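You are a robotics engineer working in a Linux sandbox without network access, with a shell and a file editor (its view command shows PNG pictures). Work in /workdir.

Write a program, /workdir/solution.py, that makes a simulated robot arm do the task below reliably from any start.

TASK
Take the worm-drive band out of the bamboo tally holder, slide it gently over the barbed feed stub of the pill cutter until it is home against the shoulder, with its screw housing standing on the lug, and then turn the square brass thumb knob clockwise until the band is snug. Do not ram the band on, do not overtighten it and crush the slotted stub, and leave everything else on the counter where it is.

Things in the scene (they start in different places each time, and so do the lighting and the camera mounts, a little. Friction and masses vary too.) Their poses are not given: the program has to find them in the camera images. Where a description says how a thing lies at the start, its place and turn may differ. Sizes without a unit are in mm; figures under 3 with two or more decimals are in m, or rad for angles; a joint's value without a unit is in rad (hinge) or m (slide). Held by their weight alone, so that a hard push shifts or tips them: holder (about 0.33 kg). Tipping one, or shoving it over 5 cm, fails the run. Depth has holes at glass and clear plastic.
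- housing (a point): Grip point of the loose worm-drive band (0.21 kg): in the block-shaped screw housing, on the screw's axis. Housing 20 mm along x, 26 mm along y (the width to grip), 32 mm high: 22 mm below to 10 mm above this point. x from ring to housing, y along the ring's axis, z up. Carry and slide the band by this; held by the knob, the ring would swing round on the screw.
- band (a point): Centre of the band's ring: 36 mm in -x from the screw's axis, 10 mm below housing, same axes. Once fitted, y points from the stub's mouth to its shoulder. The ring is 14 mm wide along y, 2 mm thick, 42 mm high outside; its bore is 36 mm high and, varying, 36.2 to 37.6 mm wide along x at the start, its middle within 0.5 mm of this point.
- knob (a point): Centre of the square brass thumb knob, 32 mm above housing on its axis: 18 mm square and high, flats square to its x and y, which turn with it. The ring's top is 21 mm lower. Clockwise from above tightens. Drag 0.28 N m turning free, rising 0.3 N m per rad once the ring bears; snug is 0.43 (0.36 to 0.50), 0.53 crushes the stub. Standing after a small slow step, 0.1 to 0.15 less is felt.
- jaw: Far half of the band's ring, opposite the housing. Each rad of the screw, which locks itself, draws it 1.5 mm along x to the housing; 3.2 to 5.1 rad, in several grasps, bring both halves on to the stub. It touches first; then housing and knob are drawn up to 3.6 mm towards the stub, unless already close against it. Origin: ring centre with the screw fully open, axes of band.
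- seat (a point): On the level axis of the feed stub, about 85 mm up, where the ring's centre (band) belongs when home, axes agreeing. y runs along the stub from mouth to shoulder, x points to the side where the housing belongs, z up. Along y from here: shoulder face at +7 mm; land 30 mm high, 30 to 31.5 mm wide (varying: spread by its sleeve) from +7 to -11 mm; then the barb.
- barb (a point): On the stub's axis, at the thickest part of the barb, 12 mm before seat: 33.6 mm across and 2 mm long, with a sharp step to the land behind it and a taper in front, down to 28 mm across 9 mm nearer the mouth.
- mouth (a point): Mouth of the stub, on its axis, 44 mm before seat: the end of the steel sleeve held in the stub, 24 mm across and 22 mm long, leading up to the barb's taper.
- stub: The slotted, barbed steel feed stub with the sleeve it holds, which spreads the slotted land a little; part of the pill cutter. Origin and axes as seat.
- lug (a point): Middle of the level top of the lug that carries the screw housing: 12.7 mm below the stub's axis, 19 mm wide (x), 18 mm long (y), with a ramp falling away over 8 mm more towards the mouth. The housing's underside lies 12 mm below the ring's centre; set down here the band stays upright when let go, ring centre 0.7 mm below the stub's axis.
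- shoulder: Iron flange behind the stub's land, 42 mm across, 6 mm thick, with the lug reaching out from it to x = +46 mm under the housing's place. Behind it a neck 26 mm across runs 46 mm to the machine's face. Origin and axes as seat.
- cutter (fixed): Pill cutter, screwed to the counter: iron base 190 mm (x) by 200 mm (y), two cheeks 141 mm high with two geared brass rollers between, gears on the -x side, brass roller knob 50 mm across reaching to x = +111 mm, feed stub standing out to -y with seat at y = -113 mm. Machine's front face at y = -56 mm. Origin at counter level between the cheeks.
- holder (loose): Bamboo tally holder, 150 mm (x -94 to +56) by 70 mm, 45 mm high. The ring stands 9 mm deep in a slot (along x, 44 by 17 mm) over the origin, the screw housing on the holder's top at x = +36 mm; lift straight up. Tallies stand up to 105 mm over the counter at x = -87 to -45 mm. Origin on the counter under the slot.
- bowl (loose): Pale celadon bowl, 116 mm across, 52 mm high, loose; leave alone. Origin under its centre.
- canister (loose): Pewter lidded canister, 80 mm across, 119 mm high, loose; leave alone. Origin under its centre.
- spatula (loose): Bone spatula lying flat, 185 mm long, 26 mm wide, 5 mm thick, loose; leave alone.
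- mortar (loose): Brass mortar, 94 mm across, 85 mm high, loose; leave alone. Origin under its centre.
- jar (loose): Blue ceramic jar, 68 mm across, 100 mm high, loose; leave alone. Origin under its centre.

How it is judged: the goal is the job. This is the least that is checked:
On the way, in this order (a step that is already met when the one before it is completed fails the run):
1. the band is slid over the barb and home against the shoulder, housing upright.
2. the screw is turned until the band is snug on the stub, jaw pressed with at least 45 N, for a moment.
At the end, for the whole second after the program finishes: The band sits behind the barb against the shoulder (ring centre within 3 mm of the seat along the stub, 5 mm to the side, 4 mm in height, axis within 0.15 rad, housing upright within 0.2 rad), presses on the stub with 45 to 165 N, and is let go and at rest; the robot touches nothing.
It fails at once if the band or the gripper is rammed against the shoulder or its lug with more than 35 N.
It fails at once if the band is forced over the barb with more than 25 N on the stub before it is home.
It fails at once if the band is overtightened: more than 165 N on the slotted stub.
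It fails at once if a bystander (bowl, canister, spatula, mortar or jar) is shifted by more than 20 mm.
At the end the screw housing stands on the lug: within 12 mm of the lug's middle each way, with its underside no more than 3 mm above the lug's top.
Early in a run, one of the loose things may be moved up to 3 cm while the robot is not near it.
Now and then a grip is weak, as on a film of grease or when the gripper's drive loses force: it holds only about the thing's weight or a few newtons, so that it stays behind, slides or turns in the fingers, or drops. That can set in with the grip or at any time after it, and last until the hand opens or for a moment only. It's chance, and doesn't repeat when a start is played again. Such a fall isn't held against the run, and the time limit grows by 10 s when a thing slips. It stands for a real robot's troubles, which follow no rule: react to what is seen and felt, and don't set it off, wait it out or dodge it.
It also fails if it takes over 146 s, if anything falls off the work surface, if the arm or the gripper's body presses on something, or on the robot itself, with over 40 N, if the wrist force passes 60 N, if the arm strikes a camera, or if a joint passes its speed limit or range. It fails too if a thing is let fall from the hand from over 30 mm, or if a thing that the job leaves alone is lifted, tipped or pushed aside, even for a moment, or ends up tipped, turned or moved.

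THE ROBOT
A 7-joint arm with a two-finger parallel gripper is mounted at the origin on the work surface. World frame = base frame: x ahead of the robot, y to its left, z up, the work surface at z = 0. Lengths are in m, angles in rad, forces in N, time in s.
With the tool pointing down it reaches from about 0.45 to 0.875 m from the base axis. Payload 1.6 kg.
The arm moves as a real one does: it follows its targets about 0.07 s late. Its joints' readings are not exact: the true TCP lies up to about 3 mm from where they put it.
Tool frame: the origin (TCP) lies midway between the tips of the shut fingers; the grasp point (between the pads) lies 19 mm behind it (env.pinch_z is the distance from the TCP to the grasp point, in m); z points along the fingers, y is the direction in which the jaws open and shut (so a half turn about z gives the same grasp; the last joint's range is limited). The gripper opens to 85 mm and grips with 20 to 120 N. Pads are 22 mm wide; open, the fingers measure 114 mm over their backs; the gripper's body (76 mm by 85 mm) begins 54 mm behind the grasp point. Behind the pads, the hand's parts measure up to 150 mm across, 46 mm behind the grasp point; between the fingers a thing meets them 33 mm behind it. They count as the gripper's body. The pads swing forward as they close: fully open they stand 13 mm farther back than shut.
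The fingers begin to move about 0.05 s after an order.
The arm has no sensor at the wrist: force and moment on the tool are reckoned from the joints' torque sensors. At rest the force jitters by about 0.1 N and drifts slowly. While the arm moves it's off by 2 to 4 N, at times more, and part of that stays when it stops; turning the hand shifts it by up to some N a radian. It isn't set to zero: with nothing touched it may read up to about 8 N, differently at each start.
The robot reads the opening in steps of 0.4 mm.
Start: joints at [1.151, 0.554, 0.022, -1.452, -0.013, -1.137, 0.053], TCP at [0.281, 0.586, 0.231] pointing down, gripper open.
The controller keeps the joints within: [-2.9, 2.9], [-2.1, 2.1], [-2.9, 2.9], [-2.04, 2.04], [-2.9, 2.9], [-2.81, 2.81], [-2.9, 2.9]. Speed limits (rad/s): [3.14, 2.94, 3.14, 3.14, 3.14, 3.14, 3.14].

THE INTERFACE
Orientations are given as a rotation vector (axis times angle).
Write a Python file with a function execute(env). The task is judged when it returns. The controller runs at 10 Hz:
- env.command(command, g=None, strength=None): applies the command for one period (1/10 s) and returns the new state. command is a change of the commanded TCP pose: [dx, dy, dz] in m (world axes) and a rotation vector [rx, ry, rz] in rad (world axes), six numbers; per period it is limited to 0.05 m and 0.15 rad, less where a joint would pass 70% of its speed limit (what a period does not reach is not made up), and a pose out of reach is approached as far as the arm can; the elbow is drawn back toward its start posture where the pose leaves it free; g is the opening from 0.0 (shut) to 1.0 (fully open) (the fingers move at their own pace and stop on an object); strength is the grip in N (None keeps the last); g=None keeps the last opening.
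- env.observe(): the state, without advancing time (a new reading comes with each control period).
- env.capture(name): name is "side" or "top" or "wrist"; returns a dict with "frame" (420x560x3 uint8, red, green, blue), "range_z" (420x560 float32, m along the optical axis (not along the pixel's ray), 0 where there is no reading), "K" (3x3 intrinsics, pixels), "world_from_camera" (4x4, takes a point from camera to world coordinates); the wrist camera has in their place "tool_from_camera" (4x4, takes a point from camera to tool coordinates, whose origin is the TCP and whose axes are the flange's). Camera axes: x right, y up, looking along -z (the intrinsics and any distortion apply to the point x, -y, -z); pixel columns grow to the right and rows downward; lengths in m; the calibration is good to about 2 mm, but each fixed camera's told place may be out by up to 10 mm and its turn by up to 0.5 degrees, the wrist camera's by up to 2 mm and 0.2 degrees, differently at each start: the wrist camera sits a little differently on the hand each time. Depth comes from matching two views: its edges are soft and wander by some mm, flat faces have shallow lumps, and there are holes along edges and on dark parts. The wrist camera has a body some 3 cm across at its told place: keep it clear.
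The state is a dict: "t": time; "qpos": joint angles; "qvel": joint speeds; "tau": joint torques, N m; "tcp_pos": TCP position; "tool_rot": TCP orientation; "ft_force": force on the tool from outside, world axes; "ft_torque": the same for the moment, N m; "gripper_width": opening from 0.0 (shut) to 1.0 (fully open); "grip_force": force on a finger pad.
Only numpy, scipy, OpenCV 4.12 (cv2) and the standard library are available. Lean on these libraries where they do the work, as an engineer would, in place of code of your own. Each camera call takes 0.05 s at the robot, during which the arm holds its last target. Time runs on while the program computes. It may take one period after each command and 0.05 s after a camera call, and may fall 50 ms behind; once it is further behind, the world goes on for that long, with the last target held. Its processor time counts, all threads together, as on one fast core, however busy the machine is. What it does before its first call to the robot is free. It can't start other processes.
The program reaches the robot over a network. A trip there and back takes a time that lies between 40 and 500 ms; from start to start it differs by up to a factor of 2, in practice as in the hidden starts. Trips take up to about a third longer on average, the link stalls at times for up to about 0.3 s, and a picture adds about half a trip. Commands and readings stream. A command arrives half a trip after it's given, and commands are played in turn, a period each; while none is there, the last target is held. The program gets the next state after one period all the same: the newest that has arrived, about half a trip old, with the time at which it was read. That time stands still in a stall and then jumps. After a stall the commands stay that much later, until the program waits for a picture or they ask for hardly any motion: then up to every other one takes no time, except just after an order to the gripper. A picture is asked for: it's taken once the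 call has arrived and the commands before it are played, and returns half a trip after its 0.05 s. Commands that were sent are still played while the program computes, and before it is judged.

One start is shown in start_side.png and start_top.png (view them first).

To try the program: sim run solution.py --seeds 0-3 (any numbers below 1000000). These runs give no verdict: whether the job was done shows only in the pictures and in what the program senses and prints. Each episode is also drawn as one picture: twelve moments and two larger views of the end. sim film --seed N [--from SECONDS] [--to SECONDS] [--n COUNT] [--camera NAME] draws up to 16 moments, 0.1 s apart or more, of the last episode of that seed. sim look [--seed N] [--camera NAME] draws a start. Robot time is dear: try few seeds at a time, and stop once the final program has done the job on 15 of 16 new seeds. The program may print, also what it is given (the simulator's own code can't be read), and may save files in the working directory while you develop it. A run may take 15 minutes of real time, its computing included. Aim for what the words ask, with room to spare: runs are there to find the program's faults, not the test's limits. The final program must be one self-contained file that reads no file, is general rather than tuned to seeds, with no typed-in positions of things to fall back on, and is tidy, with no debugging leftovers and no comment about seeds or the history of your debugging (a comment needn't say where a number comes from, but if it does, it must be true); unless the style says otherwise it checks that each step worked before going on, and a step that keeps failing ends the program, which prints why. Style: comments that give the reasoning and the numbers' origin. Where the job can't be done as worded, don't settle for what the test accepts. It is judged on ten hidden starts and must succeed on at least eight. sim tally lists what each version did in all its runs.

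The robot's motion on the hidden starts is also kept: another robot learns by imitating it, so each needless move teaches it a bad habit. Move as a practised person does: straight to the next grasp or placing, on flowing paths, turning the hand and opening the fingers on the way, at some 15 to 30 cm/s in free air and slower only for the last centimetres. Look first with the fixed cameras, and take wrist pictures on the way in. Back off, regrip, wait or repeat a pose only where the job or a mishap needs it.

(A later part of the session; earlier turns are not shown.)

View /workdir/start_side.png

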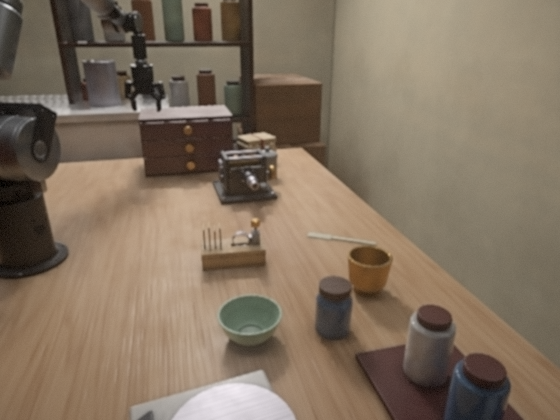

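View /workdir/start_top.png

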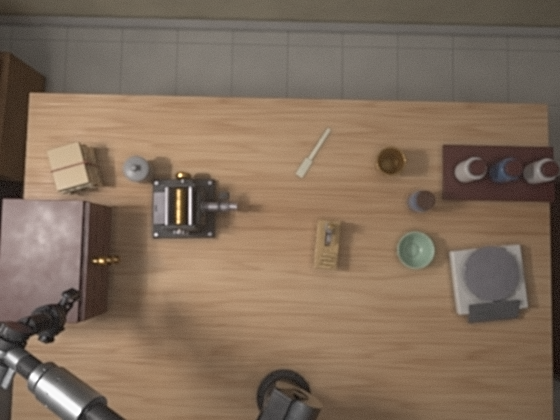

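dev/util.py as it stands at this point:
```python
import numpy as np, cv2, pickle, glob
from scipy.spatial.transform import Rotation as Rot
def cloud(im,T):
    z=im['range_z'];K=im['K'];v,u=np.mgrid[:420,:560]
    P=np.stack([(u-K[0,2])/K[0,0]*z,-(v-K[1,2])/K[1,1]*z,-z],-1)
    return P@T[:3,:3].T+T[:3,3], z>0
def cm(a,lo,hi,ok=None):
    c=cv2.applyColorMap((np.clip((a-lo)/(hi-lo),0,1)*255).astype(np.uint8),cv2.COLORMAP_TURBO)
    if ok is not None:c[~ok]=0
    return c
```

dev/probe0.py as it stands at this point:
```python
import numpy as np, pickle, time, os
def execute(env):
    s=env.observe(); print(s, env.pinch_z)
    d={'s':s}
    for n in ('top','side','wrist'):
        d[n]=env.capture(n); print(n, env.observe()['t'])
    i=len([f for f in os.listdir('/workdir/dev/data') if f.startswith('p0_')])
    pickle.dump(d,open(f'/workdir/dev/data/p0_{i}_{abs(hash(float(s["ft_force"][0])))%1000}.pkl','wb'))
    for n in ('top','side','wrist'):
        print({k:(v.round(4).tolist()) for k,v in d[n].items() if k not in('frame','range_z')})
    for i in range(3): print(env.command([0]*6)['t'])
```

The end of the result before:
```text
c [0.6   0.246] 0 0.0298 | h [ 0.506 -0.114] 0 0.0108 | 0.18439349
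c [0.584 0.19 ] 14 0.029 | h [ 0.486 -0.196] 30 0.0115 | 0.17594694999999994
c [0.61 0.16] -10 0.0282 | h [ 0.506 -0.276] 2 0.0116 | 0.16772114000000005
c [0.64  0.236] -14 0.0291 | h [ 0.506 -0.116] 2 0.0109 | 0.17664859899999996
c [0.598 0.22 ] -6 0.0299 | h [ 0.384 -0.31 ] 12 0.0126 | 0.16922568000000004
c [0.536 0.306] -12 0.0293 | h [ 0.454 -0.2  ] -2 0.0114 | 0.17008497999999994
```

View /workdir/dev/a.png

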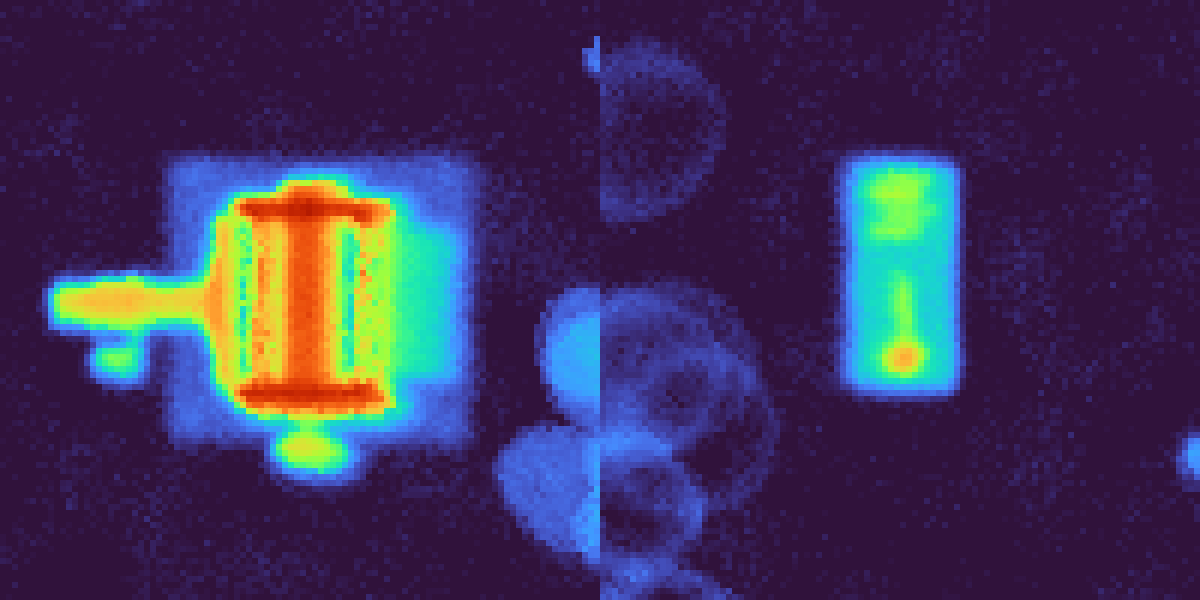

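```bash
cd /workdir/dev; sed -i 's/^CUTTER=.*/CUTTER=[(-110,110,-175,115,0),(-95,95,-100,100,14),(-50,50,56,95,50),(-72,72,-56,56,105),(-72,72,-16,16,130),(-72,-56,-45,45,135),(56,72,-45,45,135),(-15,15,-157,-56,98),(20,46,-132,-100,65),(85,111,-22,22,85)]/' coarse.py
cat coarse.py > probe1.py; cat >> probe1.py <<'E'
import pickle,os
def down(yaw): return Rot.from_euler('z',yaw)*Rot.from_euler('x',np.pi)
def execute(env):
    s=env.observe(); top=env.capture('top')
    P=level(cloud(top,top['world_from_camera']))
    c,cy,_=locate(P,CUTTER);h,hy,_=locate(P,HOLDER)
    cur=[s['tcp_pos'].copy(),Rot.from_rotvec(s['tool_rot'])]
    log=[];shots={}
    def go(p,R,g=None,v=0.25,w=1.0):
        p0,R0=cur;rv=(R*R0.inv()).as_rotvec()
        n=int(max(np.linalg.norm(p-p0)/v*1.5,np.linalg.norm(rv)/w*1.5,.5)*10)+1
        for i in range(1,n+1):
            u=i/n;u=u*u*(3-2*u)
            q=p0+(p-p0)*u;Q=Rot.from_rotvec(rv*u)*R0
            st=env.command([*(q-cur[0]),*(Q*cur[1].inv()).as_rotvec()],g);cur[:]=q,Q
            log.append((st,q,Q.as_rotvec()))
    def shot(n):
        a=env.observe();im=env.capture('wrist');b=env.observe();cst=env.command([0]*6)
        for i in range(4): e=env.command([0]*6)
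        shots[n]=(im,b,e)
        print(n,[(round(x['t'],2),((x['tcp_pos']-cur[0])*1000).round(2).tolist()) for x in(a,b,cst,e)],e['ft_force'].round(1),e['ft_torque'].round(2),e['qpos'].round(2))
    H=lambda x,y,z:np.array([*h,0])+Rot.from_euler('z',hy).apply([x,y,z])
    C=lambda x,y,z:np.array([*c,0])+Rot.from_euler('z',cy).apply([x,y-.113,z+.085])
    go(C(.0,-.03,.15),down(cy));shot('c0')
    go(H(.036,0,.17),down(hy),.6);shot('h0')
    go(H(.036,0,.13),down(hy));shot('h1')
    go(H(.0,0,.14),down(hy));shot('h2')
    go(C(.036,-.08,.06),down(cy),.31);shot('c1')
    go(C(.036,-.075,0.0),down(cy));shot('c2')
    go(C(.0,-.065,0.04),down(cy));shot('c3')
    go(C(.036,0,0.08),down(cy),.5);shot('c4')
    go(C(.036,0,0.08),down(cy+2.4),.5);shot('c5')
    go(C(.036,0,0.08),down(cy),.5,w=.8)
    go(C(.036,0,0.08),down(cy-2.2),.5,w=.8);shot('c6')
    i=len([f for f in os.listdir('/workdir/dev/data') if f.startswith('p1_')])
    pickle.dump(dict(shots=shots,log=log,c=(c,cy),h=(h,hy)),open(f'/workdir/dev/data/p1_{i}.pkl','wb'))
E
cd ..; sim run dev/probe1.py --seeds 0-1
```

```text
seed 0: ran (36.83 s, 0.13 s of it while the program computed)
  peaks (forces smoothed over 0.04 s; joint_speed as a share of its limit): {'wrist_N': 1.14, 'joint_speed': 0.27}
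  printed:
    c0 [(4.25, [-19.5, 28.83, 0.36]), (5.02, [0.2, 0.63, -0.25]), (5.12, [0.21, 0.61, -0.17]), (5.53, [0.24, 0.52, 0.29])] [ 4.2 -2.2 -4.3] [-0.5  -0.61 -0.23] [ 0.35  0.54 -0.23 -1.5   0.13 -1.11  0.35]
    h0 [(6.92, [20.68, 68.79, 21.85]), (7.67, [0.12, -0.07, 0.63]), (7.77, [0.07, -0.09, 0.5]), (8.17, [0.19, 0.49, 0.35])] [ 6.6 -0.6 -4.6] [-0.33 -1.08 -0.32] [-0.07  0.49 -0.12 -1.76  0.07 -0.9  -0.26]
    h1 [(8.78, [0.61, 0.52, 39.03]), (9.53, [0.06, 0.35, -0.16]), (9.63, [0.13, 0.39, 0.11]), (10.03, [0.22, 0.4, 0.35])] [ 4.9 -1.5 -3.1] [-0.38 -0.78 -0.23] [-0.09  0.53 -0.1  -1.8   0.07 -0.82 -0.25]
    h2 [(10.64, [34.25, 1.81, -9.43]), (11.39, [0.32, 0.17, 0.82]), (11.49, [0.24, 0.15, 0.53]), (11.88, [0.2, 0.21, 0.38])] [ 4.4 -1.  -5.5] [-0.41 -0.71 -0.21] [-0.09  0.47 -0.11 -1.88  0.07 -0.8  -0.27]
    c1 [(13.08, [-51.98, -66.76, -1.73]), (13.83, [-0.16, 0.74, -0.35]), (13.93, [-0.13, 0.75, -0.1]), (14.34, [0.24, 0.49, 0.39])] [ 4.4 -2.3 -4.3] [-0.55 -0.66 -0.25] [ 0.17  0.63 -0.09 -1.57  0.07 -0.94  0.3 ]
    c2 [(14.93, [-0.38, -4.22, 59.2]), (15.69, [0.06, 0.45, -0.06]), (15.78, [0.17, 0.49, 0.27]), (16.19, [0.18, 0.5, 0.37])] [ 5.4 -1.9 -5. ] [-0.55 -0.77 -0.26] [ 0.15  0.7  -0.06 -1.62  0.05 -0.83  0.32]
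    c3 [(16.78, [31.71, -17.84, -38.74]), (17.55, [0.29, 1.04, 0.57]), (17.64, [0.19, 0.91, 0.23]), (18.05, [0.15, 0.86, 0.25])] [ 4.5 -3.6 -5.9] [-0.87 -0.62 -0.29] [ 0.19  0.6  -0.06 -1.68  0.04 -0.86  0.36]
    c4 [(18.64, [-49.95, -53.32, -39.05]), (19.4, [0.22, 0.07, 0.41]), (19.51, [0.23, 0.08, 0.45]), (19.9, [0.13, 0.65, 0.44])] [ 5.1 -0.7 -4.2] [-0.31 -0.8  -0.23] [ 0.23  0.64 -0.02 -1.49  0.01 -1.02  0.46]
    c5 [(23.6, [0.71, 0.44, 0.48]), (24.37, [0.26, 0.29, 0.56]), (24.46, [0.26, 0.32, 0.45]), (24.87, [0.31, 0.4, 0.41])] [-2.4  0.1 -5.2] [ 0.12  0.18 -0.06] [ 0.01  0.59  0.32 -1.57 -0.21 -1.02 -1.77]
    c6 [(33.67, [0.15, -0.33, 0.51]), (34.55, [0.28, 0.57, 0.63]), (34.65, [0.31, 0.58, 0.66]), (35.05, [0.3, 0.56, 0.63])] [-1.8 -6.4 -3.7] [-0.93  0.36 -0.22] [ 0.39  0.7  -0.28 -1.42  0.21 -1.05  2.51]
seed 1: ran (34.05 s, 0.15 s of it while the program computed)
  peaks (forces smoothed over 0.04 s; joint_speed as a share of its limit): {'wrist_N': 1.08, 'joint_speed': 0.27}
  printed:
    c0 [(4.26, [-6.84, 11.56, 0.23]), (4.68, [0.18, 0.64, 0.12]), (4.79, [0.18, 0.62, 0.1]), (5.19, [0.85, 0.89, 0.63])] [-3.1 -2.7 -0.8] [-0.05  0.15 -0.23] [ 0.23  0.54 -0.16 -1.49  0.09 -1.12 -0.19]
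    h0 [(6.79, [10.64, 24.22, 8.25]), (7.23, [0.13, 0.09, 0.73]), (7.33, [0.11, 0.12, 0.59]), (7.72, [0.41, 0.64, 0.37])] [-0.8 -3.8 -0.5] [-0.1   0.06 -0.29] [-0.21  0.47 -0.1  -1.78  0.06 -0.89 -0.86]
    h1 [(8.33, [0.43, 0.05, 23.31]), (8.78, [-0.03, 0.4, -0.38]), (8.88, [0.02, 0.42, -0.18]), (9.27, [0.31, 0.63, 0.43])] [-2.2 -2.8 -0.4] [-0.08  0.1  -0.18] [-0.22  0.52 -0.09 -1.82  0.06 -0.81 -0.86]
    h2 [(9.88, [17.96, 11.4, -5.41]), (10.32, [0.27, -0.0, 1.0]), (10.42, [0.29, 0.05, 0.98]), (10.82, [0.16, 0.12, 0.46])] [ 0.2 -3.5 -0.8] [-0.1   0.06 -0.31] [-0.26  0.47 -0.1  -1.87  0.06 -0.8  -0.91]
    c1 [(12.52, [-17.26, -18.74, -0.84]), (12.95, [-0.03, 0.74, -0.02]), (13.06, [-0.04, 0.71, -0.0]), (13.45, [0.55, 1.21, 0.39])] [-2.6 -3.  -0.3] [-0.07  0.1  -0.25] [ 0.09  0.68 -0.05 -1.47  0.04 -0.99 -0.21]
    c2 [(14.06, [1.28, -2.49, 35.02]), (14.5, [-0.15, 0.25, -0.72]), (14.6, [0.02, 0.23, -0.16]), (14.99, [0.54, 1.13, 0.6])] [-3.1 -2.7 -1.3] [-0.07  0.18 -0.25] [ 0.08  0.74 -0.03 -1.52  0.02 -0.88 -0.2 ]
    c3 [(15.6, [21.25, -1.03, -22.32]), (16.04, [0.61, 0.53, 1.52]), (16.14, [0.34, 0.52, 0.53]), (16.54, [0.18, 0.51, 0.18])] [-3.9 -3.3 -0.7] [-0.06  0.16 -0.29] [ 0.09  0.64 -0.03 -1.61  0.02 -0.9  -0.19]
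    c4 [(17.14, [-10.97, -42.51, -22.95]), (17.6, [0.2, 1.74, 0.75]), (17.7, [0.19, 1.74, 0.72]), (18.1, [0.47, -0.07, 0.79])] [-2.1 -2.4 -0.7] [-0.05  0.12 -0.19] [ 0.18  0.62 -0.01 -1.51  0.   -1.01 -0.07]
    c5 [(21.8, [0.47, -0.54, 0.24]), (22.24, [0.24, 0.19, 0.81]), (22.34, [0.24, 0.25, 0.58]), (22.74, [0.16, 0.27, 0.48])] [ 1.1  1.9 -0.9] [ 0.03 -0.08 -0.17] [-0.02  0.59  0.3  -1.58 -0.19 -1.01 -2.31]
    c6 [(31.53, [0.25, 0.4, 0.32]), (31.99, [0.29, 0.54, 0.66]), (32.09, [0.3, 0.53, 0.65]), (32.49, [0.1, 0.53, -0.1])] [-5.3  3.5 -0.9] [ 0.15  0.09 -0.51] [ 0.35  0.69 -0.27 -1.44  0.2  -1.04  1.99]
seed 0 drawn, picture: /workdir/pics/film_8_0.png
seed 1 drawn, picture: /workdir/pics/film_8_1.png
2 run
```

```bash
cd /workdir/dev; cat > v2.py <<'E'
from util import *
import sys
d=pickle.load(open(sys.argv[1],'rb'))
def T(s):
    M=np.eye(4);M[:3,:3]=Rot.from_rotvec(s['tool_rot']).as_matrix();M[:3,3]=s['tcp_pos'];return M
for out,names in(('a',['h0','h1','h2']),('b',['c0','c1','c2']),('c',['c3','c4','c5'])):
    rows=[]
    for n in names:
        im,s,_=d['shots'][n];P,ok=cloud(im,T(s)@im['tool_from_camera'])
        rows.append(np.hstack([im['frame'][...,::-1],cm(P[...,2],0,0.15,ok)]))
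    cv2.imwrite(out+'.png',np.vstack(rows))
E
python3 v2.py data/p1_0.pkl
```

View /workdir/dev/a.png

View /workdir/dev/b.png

View /workdir/dev/c.png

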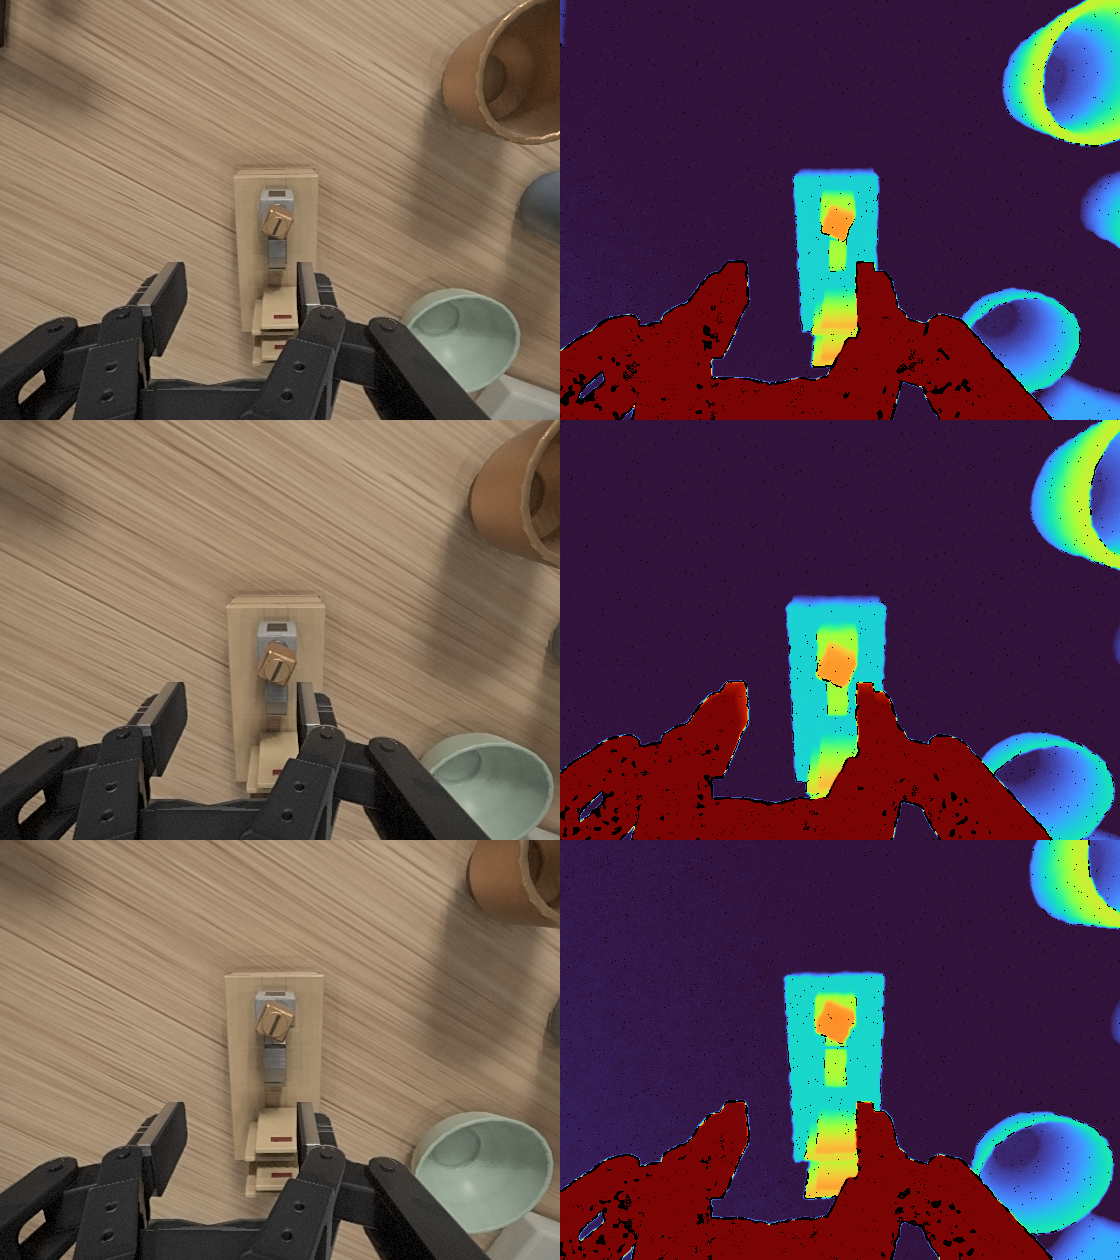

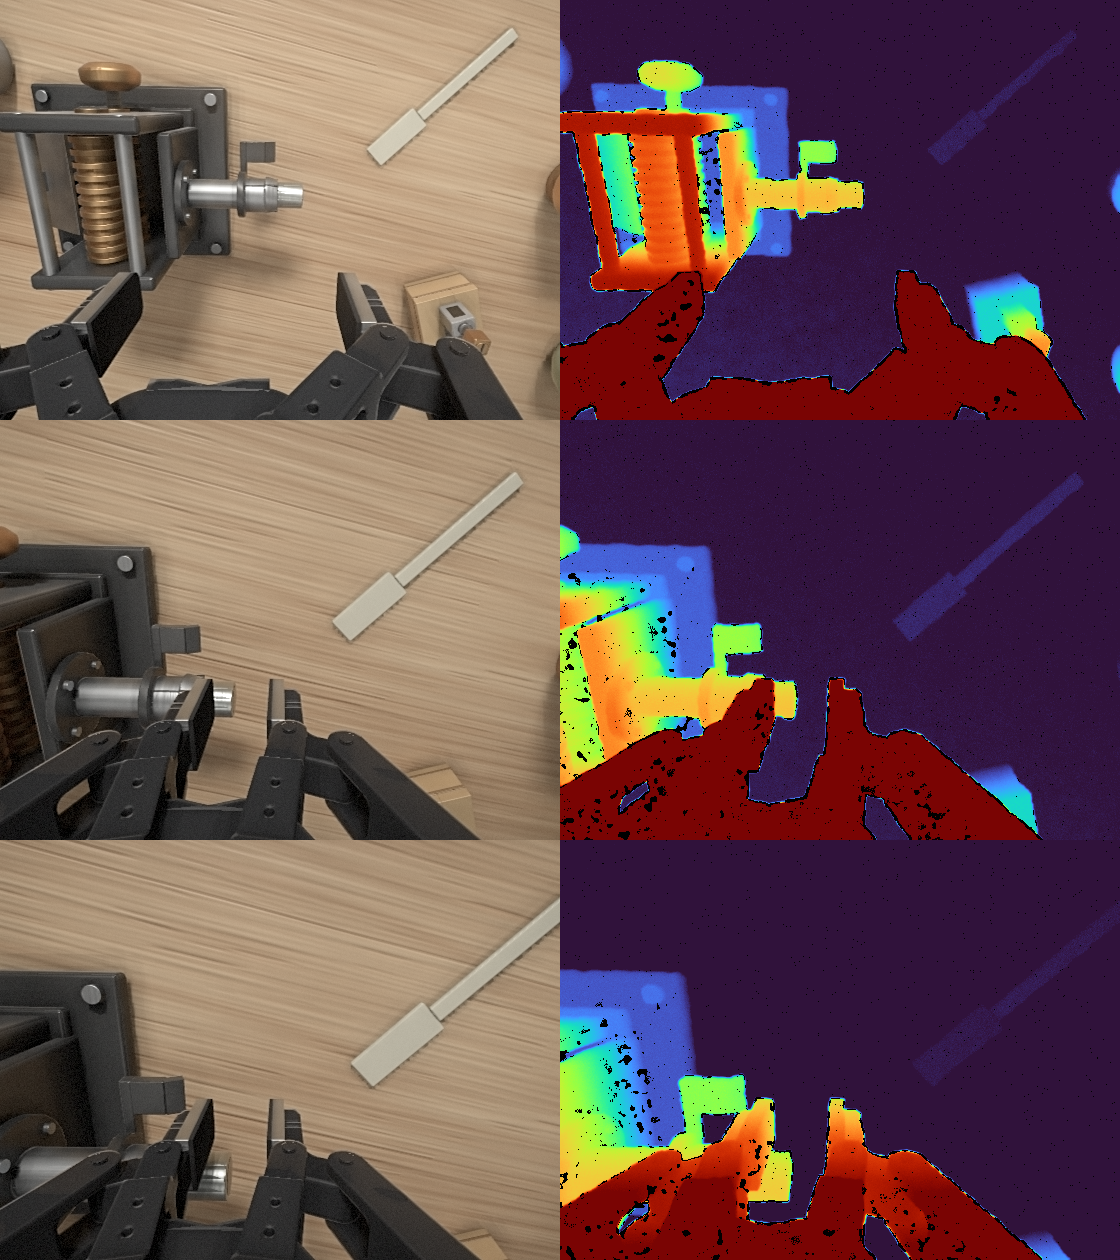

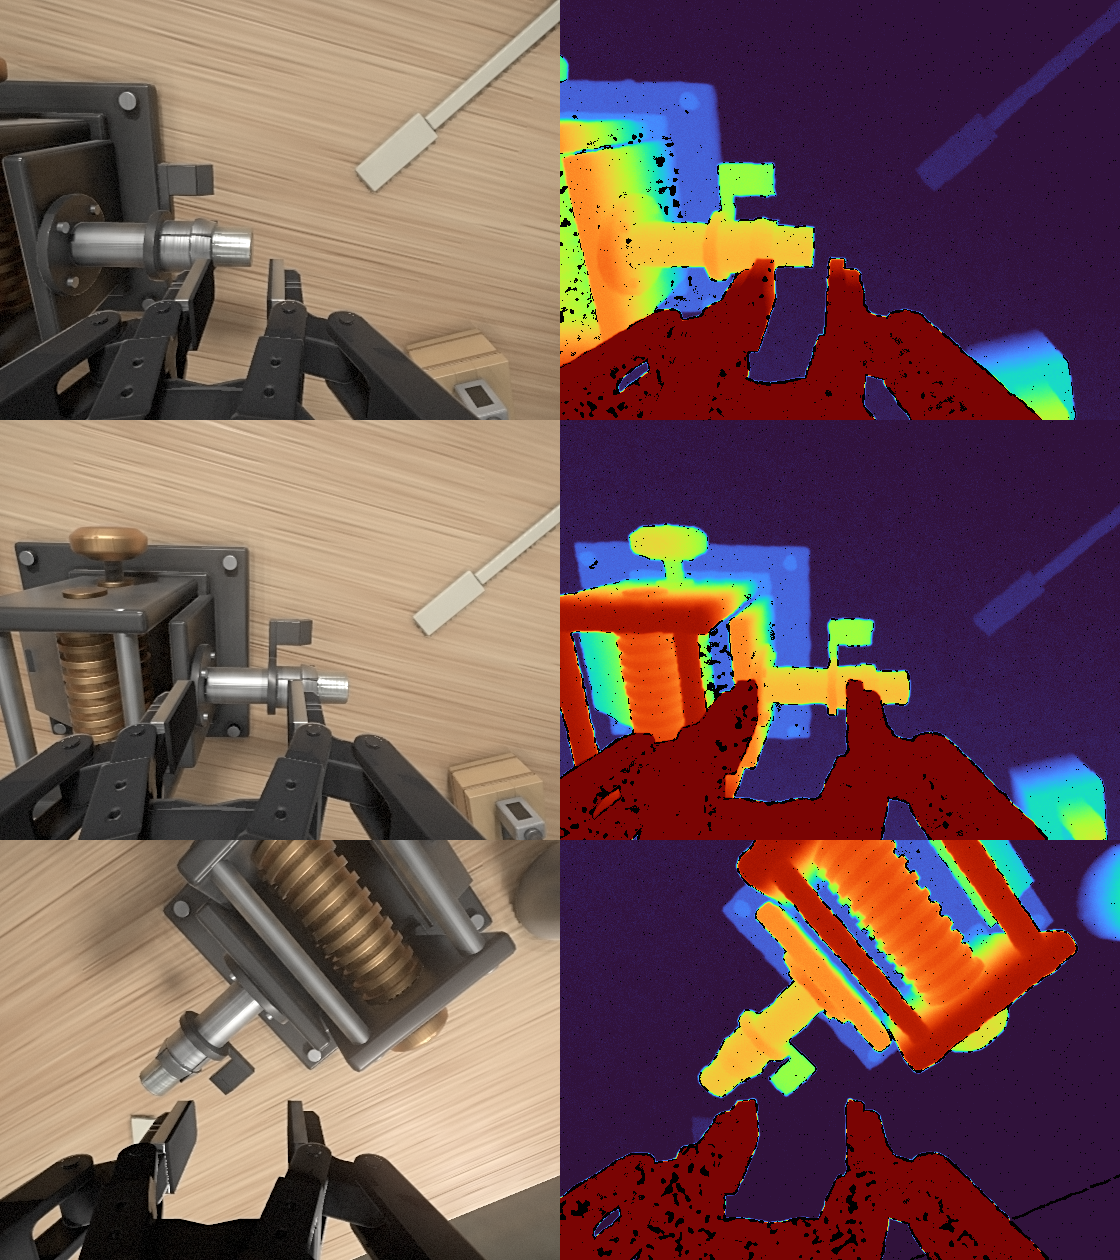

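```bash
cd /workdir/dev; cat >> util.py <<'E'
def T(s):
    M=np.eye(4);M[:3,:3]=Rot.from_rotvec(s['tool_rot']).as_matrix();M[:3,3]=s['tcp_pos'];return M
def scat(P,a,b,ra,rb,col=None,sc=5):
    W=int((ra[1]-ra[0])*sc);H=int((rb[1]-rb[0])*sc);im=np.full((H,W,3),255,np.uint8)
    for x in range(-200,300,10):
        c=(150,150,255) if x==0 else (225,225,225)
        cv2.line(im,(int((x-ra[0])*sc),0),(int((x-ra[0])*sc),H),c);cv2.line(im,(0,int((rb[1]-x)*sc)),(W,int((rb[1]-x)*sc)),c)
    u=((P[:,a]-ra[0])*sc).astype(int);v=((rb[1]-P[:,b])*sc).astype(int);ok=(u>=0)&(u<W-1)&(v>=0)&(v<H-1)
    im[v[ok],u[ok]]=0 if col is None else col[ok]
    if col is not None: im[v[ok]+1,u[ok]]=col[ok];im[v[ok],u[ok]+1]=col[ok];im[v[ok]+1,u[ok]+1]=col[ok]
    return cv2.copyMakeBorder(im,1,1,1,1,0)
def plot(series,W=1400,H=200):
    out=[]
    for name,t,ys in series:
        im=np.full((H,W,3),255,np.uint8);ys=np.atleast_2d(np.array(ys,float).T);lo,hi=np.nanmin(ys),np.nanmax(ys)+1e-9;t=np.array(t,float)
        X=lambda t_:(t_-t.min())/(t.max()-t.min())*(W-70)+60;Y=lambda y:H-15-(y-lo)/(hi-lo)*(H-30)
        st=10**np.floor(np.log10((hi-lo)/2)); st*= 1 if (hi-lo)/st<8 else 2
        for y in np.arange(np.ceil(lo/st)*st,hi,st):
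            cv2.line(im,(60,int(Y(y))),(W,int(Y(y))),(225,)*3);cv2.putText(im,f'{y:.3g}',(2,int(Y(y))+4),0,.4,(0,0,0))
        st=10**np.floor(np.log10((t.max()-t.min())/4))
        for x in np.arange(np.ceil(t.min()/st)*st,t.max(),st):
            cv2.line(im,(int(X(x)),0),(int(X(x)),H),(225,)*3);cv2.putText(im,f'{x:.3g}',(int(X(x)),H-2),0,.35,(0,0,0))
        for y,c in zip(ys,[(0,0,220),(0,160,0),(220,0,0),(0,0,0),(200,0,200)]):
            cv2.polylines(im,[np.c_[X(t),Y(y)].astype(np.int32)],False,c,1,cv2.LINE_AA)
        cv2.putText(im,name,(70,12),0,.5,(0,0,0));out.append(im)
    return np.vstack(out)
E
cat > v3.py <<'E'
from util import *
rows=[]
for k in (0,1):
    d=pickle.load(open(f'data/p1_{k}.pkl','rb'))
    im,s,_=d['shots']['c3'];P,ok=cloud(im,T(s)@im['tool_from_camera']);P=P[ok]
    Q=((P-[*d['c'][0],0])@Rot.from_euler('z',d['c'][1]).as_matrix()-[0,-.113,.085])*1e3
    m=(Q[:,1]>-60)&(Q[:,1]<80)&(Q[:,2]>-30)&(Q[:,2]<30)&(Q[:,0]>-25)
    Q=Q[m]
    rows.append(np.hstack([scat(Q,1,0,(-60,80),(-25,55),cm(Q[:,2:],-25,25)[:,0],4),scat(Q[Q[:,0]<55],1,2,(-60,80),(-40,40),cm(Q[Q[:,0]<55,:1],-20,50)[:,0],4),scat(Q[Q[:,1]<45],0,2,(-25,55),(-40,40),cm(Q[Q[:,1]<45,1:2],-45,45)[:,0],4)]))
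    im,s,_=d['shots']['h1'];P,ok=cloud(im,T(s)@im['tool_from_camera']);P=P[ok]
    Q=((P-[*d['h'][0],0])@Rot.from_euler('z',d['h'][1]).as_matrix())*1e3
    Q=Q[(Q[:,2]>30)&(Q[:,2]<118)&(abs(Q[:,1])<45)&(Q[:,0]>-50)&(Q[:,0]<80)]
    rows.append(np.hstack([scat(Q,0,1,(-60,80),(-40,40),cm(Q[:,2:],30,115)[:,0],4),scat(Q,0,2,(-60,80),(35,115),cm(Q[:,1:2],-20,20)[:,0],4),scat(Q,1,2,(-40,40),(35,115),cm(Q[:,:1],-20,60)[:,0],4)]))
    for n,(im,s,_) in d['shots'].items():
        P,ok=cloud(im,T(s)@im['tool_from_camera']);P=P[ok];F=P[abs(P[:,2])<.007];A=np.c_[F[:,:2]-s['tcp_pos'][:2],np.ones(len(F))];c=np.linalg.lstsq(A,F[:,2],rcond=None)[0]
        print(k,n,(c*1e3).round(1),(np.std(F[:,2]-A@c)*1e3).round(2))
cv2.imwrite('a.png',np.vstack(rows))
L=d['log'];t=[x[0]['t'] for x in L]
cv2.imwrite('b.png',plot([('F',t,[x[0]['ft_force'] for x in L]),('M',t,[x[0]['ft_torque'] for x in L]),('tau7, -Mz',t,[(x[0]['tau'][6],-x[0]['ft_torque'][2]) for x in L]),('q7',t,[x[0]['qpos'][6] for x in L])]))
E
python3 v3.py
```

View /workdir/dev/a.png

View /workdir/dev/b.png

```text
0 c0 [-8.6  2.7 -0.3] 1.11
0 h0 [-8.1  3.5 -1.1] 1.18
0 h1 [-6.6  2.7 -1.4] 1.06
0 h2 [-7.4  3.6  0.5] 0.96
0 c1 [-8.   2.1  0.5] 1.06
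0 c2 [-6.1  2.2 -1.9] 1.18
0 c3 [-8.5  2.   0.8] 1.15
0 c4 [-9.6  0.6  1.8] 1.03
0 c5 [-6.  -0.4 -0.1] 0.91
0 c6 [-5.4  3.7  0.2] 1.07
1 c0 [-8.4  4.6  0.4] 0.99
1 h0 [-8.4  6.5 -0.6] 0.97
1 h1 [-5.8  6.6 -0.5] 0.79
1 h2 [-7.9  6.9  0.9] 0.75
1 c1 [-7.5  3.9  1.3] 0.98
1 c2 [-3.9  4.2 -0.5] 1.07
1 c3 [-10.2   3.8   1. ] 0.92
1 c4 [-9.7  2.7  2.3] 0.97
1 c5 [-8.8 -2.6  0.5] 0.9
1 c6 [-3.8  1.8  1.1] 0.98
```

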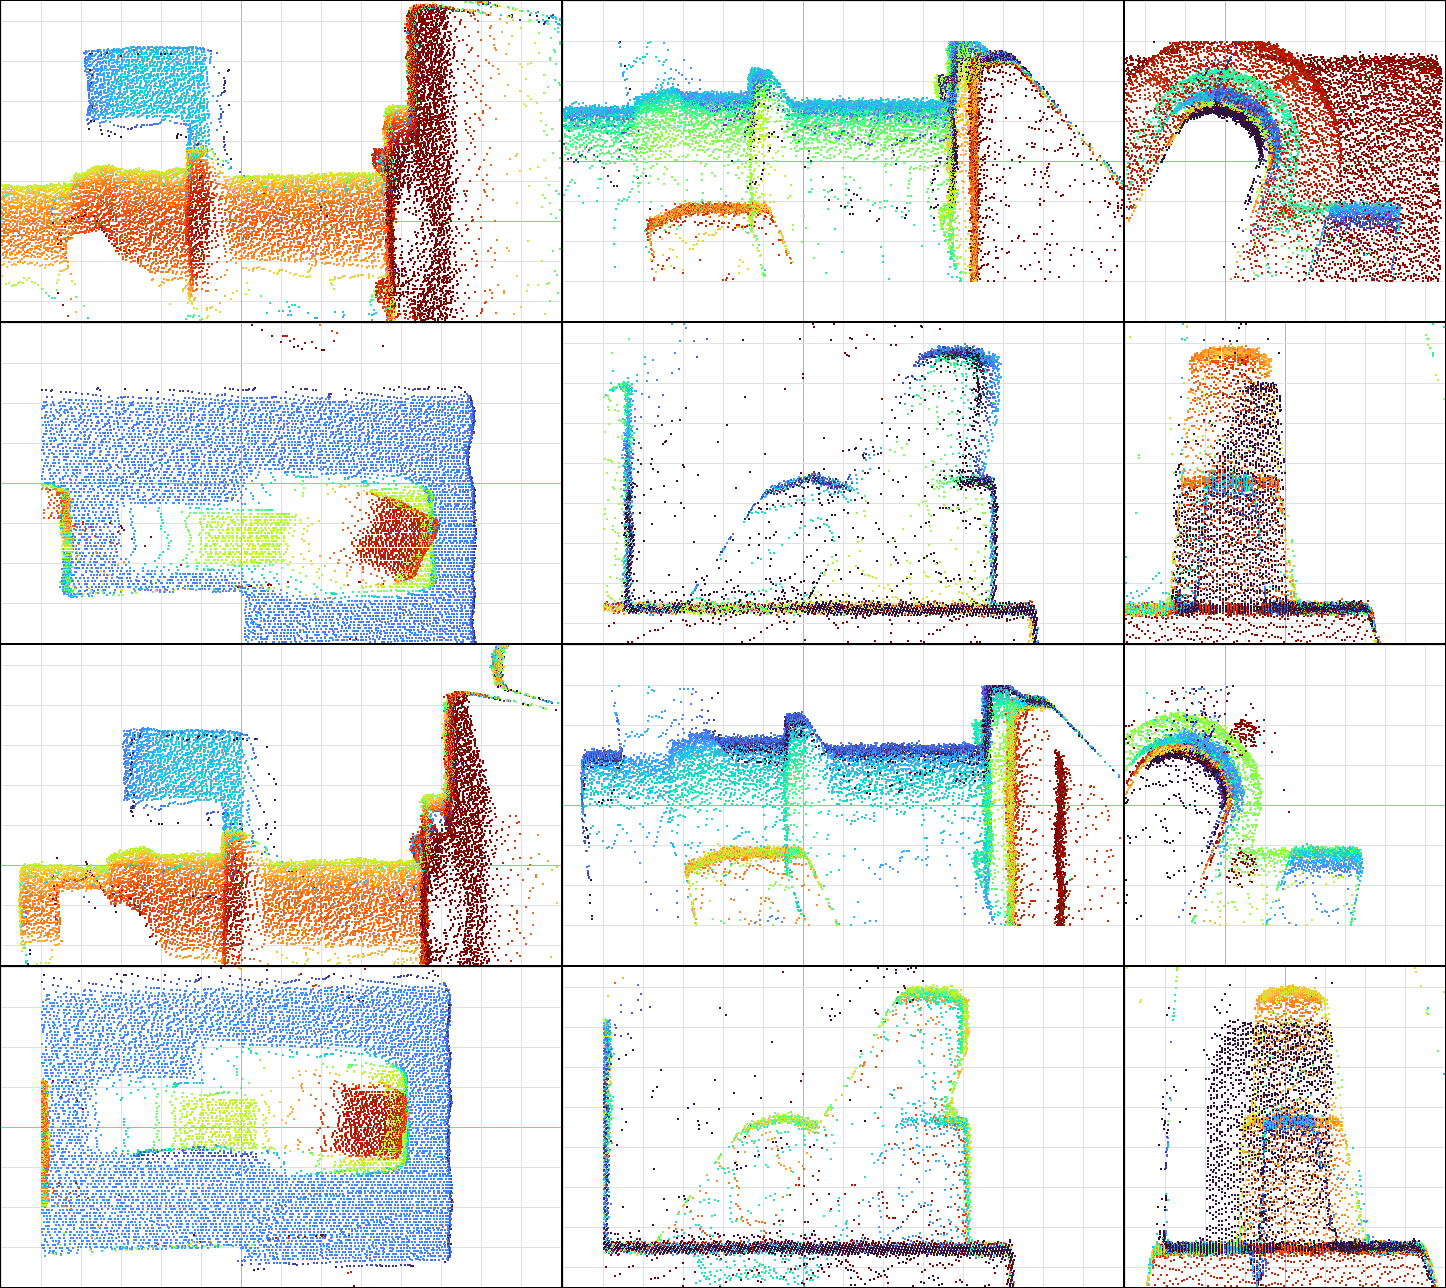

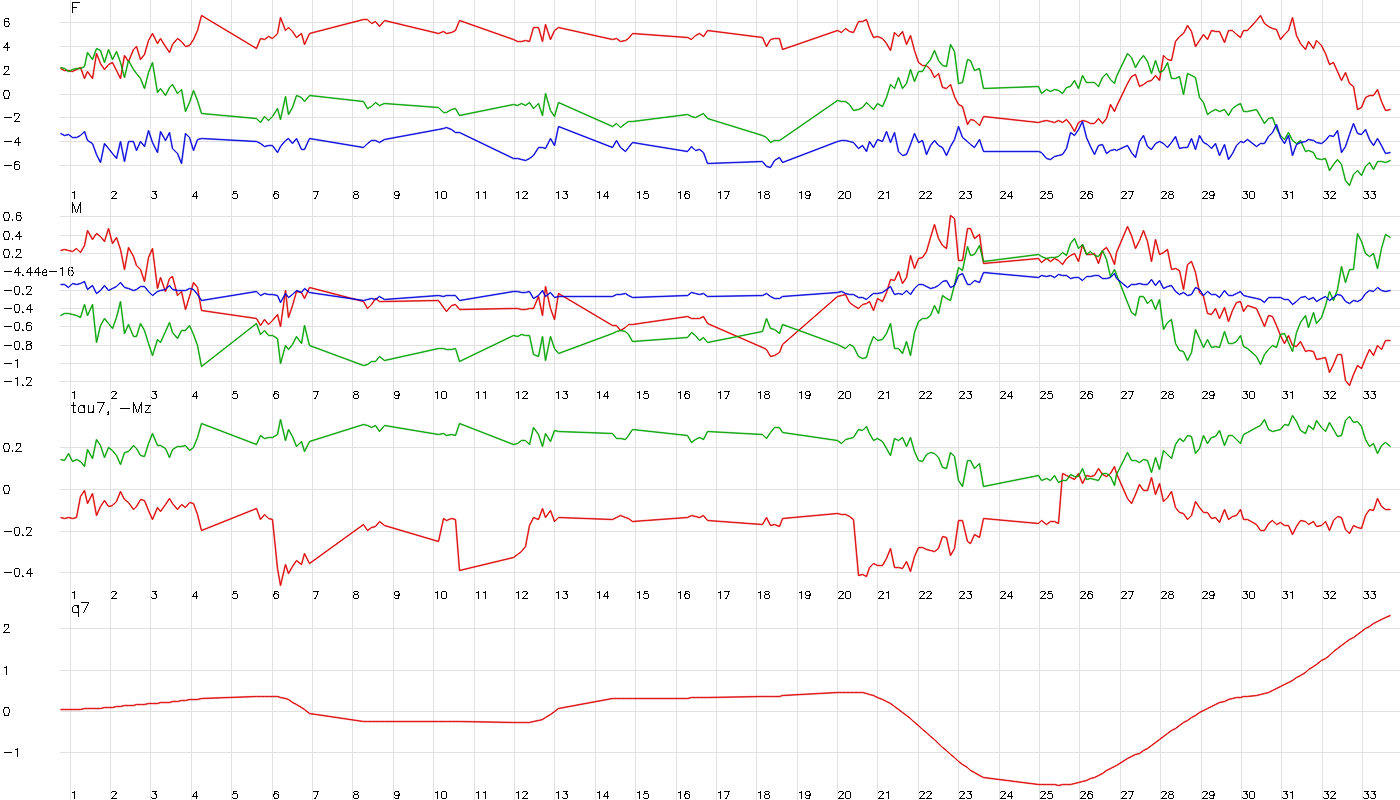

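```bash
cd /workdir/dev; cat > v4.py <<'E'
from util import *
rows=[];ser=[]
for k in (0,1):
    d=pickle.load(open(f'data/p1_{k}.pkl','rb'));r=[]
    for n in('h0','c1'):
        im,s,_=d['shots'][n];P,ok=cloud(im,T(s)@im['tool_from_camera']);F=P[ok&(abs(P[...,2])<.007)];A=np.c_[F[:,:2],np.ones(len(F))];c=np.linalg.lstsq(A,F[:,2],rcond=None)[0]
        r.append(cm(cv2.blur(P[...,2]-P[...,:2]@c[:2]-c[2],(3,3)),-.002,.002,ok))
    rows.append(np.hstack(r))
    L=[x for x in d['log'] if x[0]['t']>d['shots']['c4'][2]['t']]
    yaw=np.unwrap([np.arctan2(*T(x[0])[1::-1,0]) for x in L]);W=np.array([[*x[0]['ft_force'],*x[0]['ft_torque']] for x in L])
    A=np.c_[np.ones(len(yaw)),np.cos(yaw),np.sin(yaw)];c=np.linalg.lstsq(A,W,rcond=None)[0];print(c.round(2),(W-A@c).std(0).round(3))
    ser+=[('Mz vs yaw',yaw,np.c_[W[:,5],(A@c)[:,5]]),('F vs yaw',yaw,W[:,:3])]
    res=W-A@c;print(np.corrcoef(res.T).round(2))
cv2.imwrite('a.png',np.vstack(rows));cv2.imwrite('b.png',plot(ser,H=250))
im=d['shots']['h1'][0]['frame'];cv2.imwrite('c.png',cv2.resize(im[160:380,100:400,::-1],None,fx=4,fy=4,interpolation=cv2.INTER_CUBIC))
E
python3 v4.py
```

View /workdir/dev/a.png

View /workdir/dev/b.png

View /workdir/dev/c.png

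```text
[[-1.39  0.14 -1.1   0.02  0.05 -0.27]
 [-1.41 -3.02 -0.3  -0.06  0.13 -0.03]
 [ 2.85 -1.72  0.08 -0.14 -0.05  0.1 ]] [0.634 0.716 0.611 0.044 0.039 0.056]
[[ 1.    0.24 -0.2   0.03 -0.29 -0.07]
 [ 0.24  1.   -0.12  0.48  0.08  0.47]
 [-0.2  -0.12  1.    0.3  -0.45 -0.06]
 [ 0.03  0.48  0.3   1.    0.12  0.37]
 [-0.29  0.08 -0.45  0.12  1.    0.16]
 [-0.07  0.47 -0.06  0.37  0.16  1.  ]]
[[ 0.59 -2.07 -4.15 -0.35 -0.1  -0.18]
 [ 4.55  1.63 -0.01  0.09 -0.72 -0.06]
 [-1.23  4.29 -0.26  0.67  0.02  0.1 ]] [0.612 0.633 0.628 0.111 0.108 0.034]
[[ 1.    0.07 -0.25  0.06 -0.96 -0.3 ]
 [ 0.07  1.    0.07  0.97 -0.04 -0.22]
 [-0.25  0.07  1.    0.12  0.29 -0.04]
 [ 0.06  0.97  0.12  1.   -0.03 -0.19]
 [-0.96 -0.04  0.29 -0.03  1.    0.26]
 [-0.3  -0.22 -0.04 -0.19  0.26  1.  ]]
```

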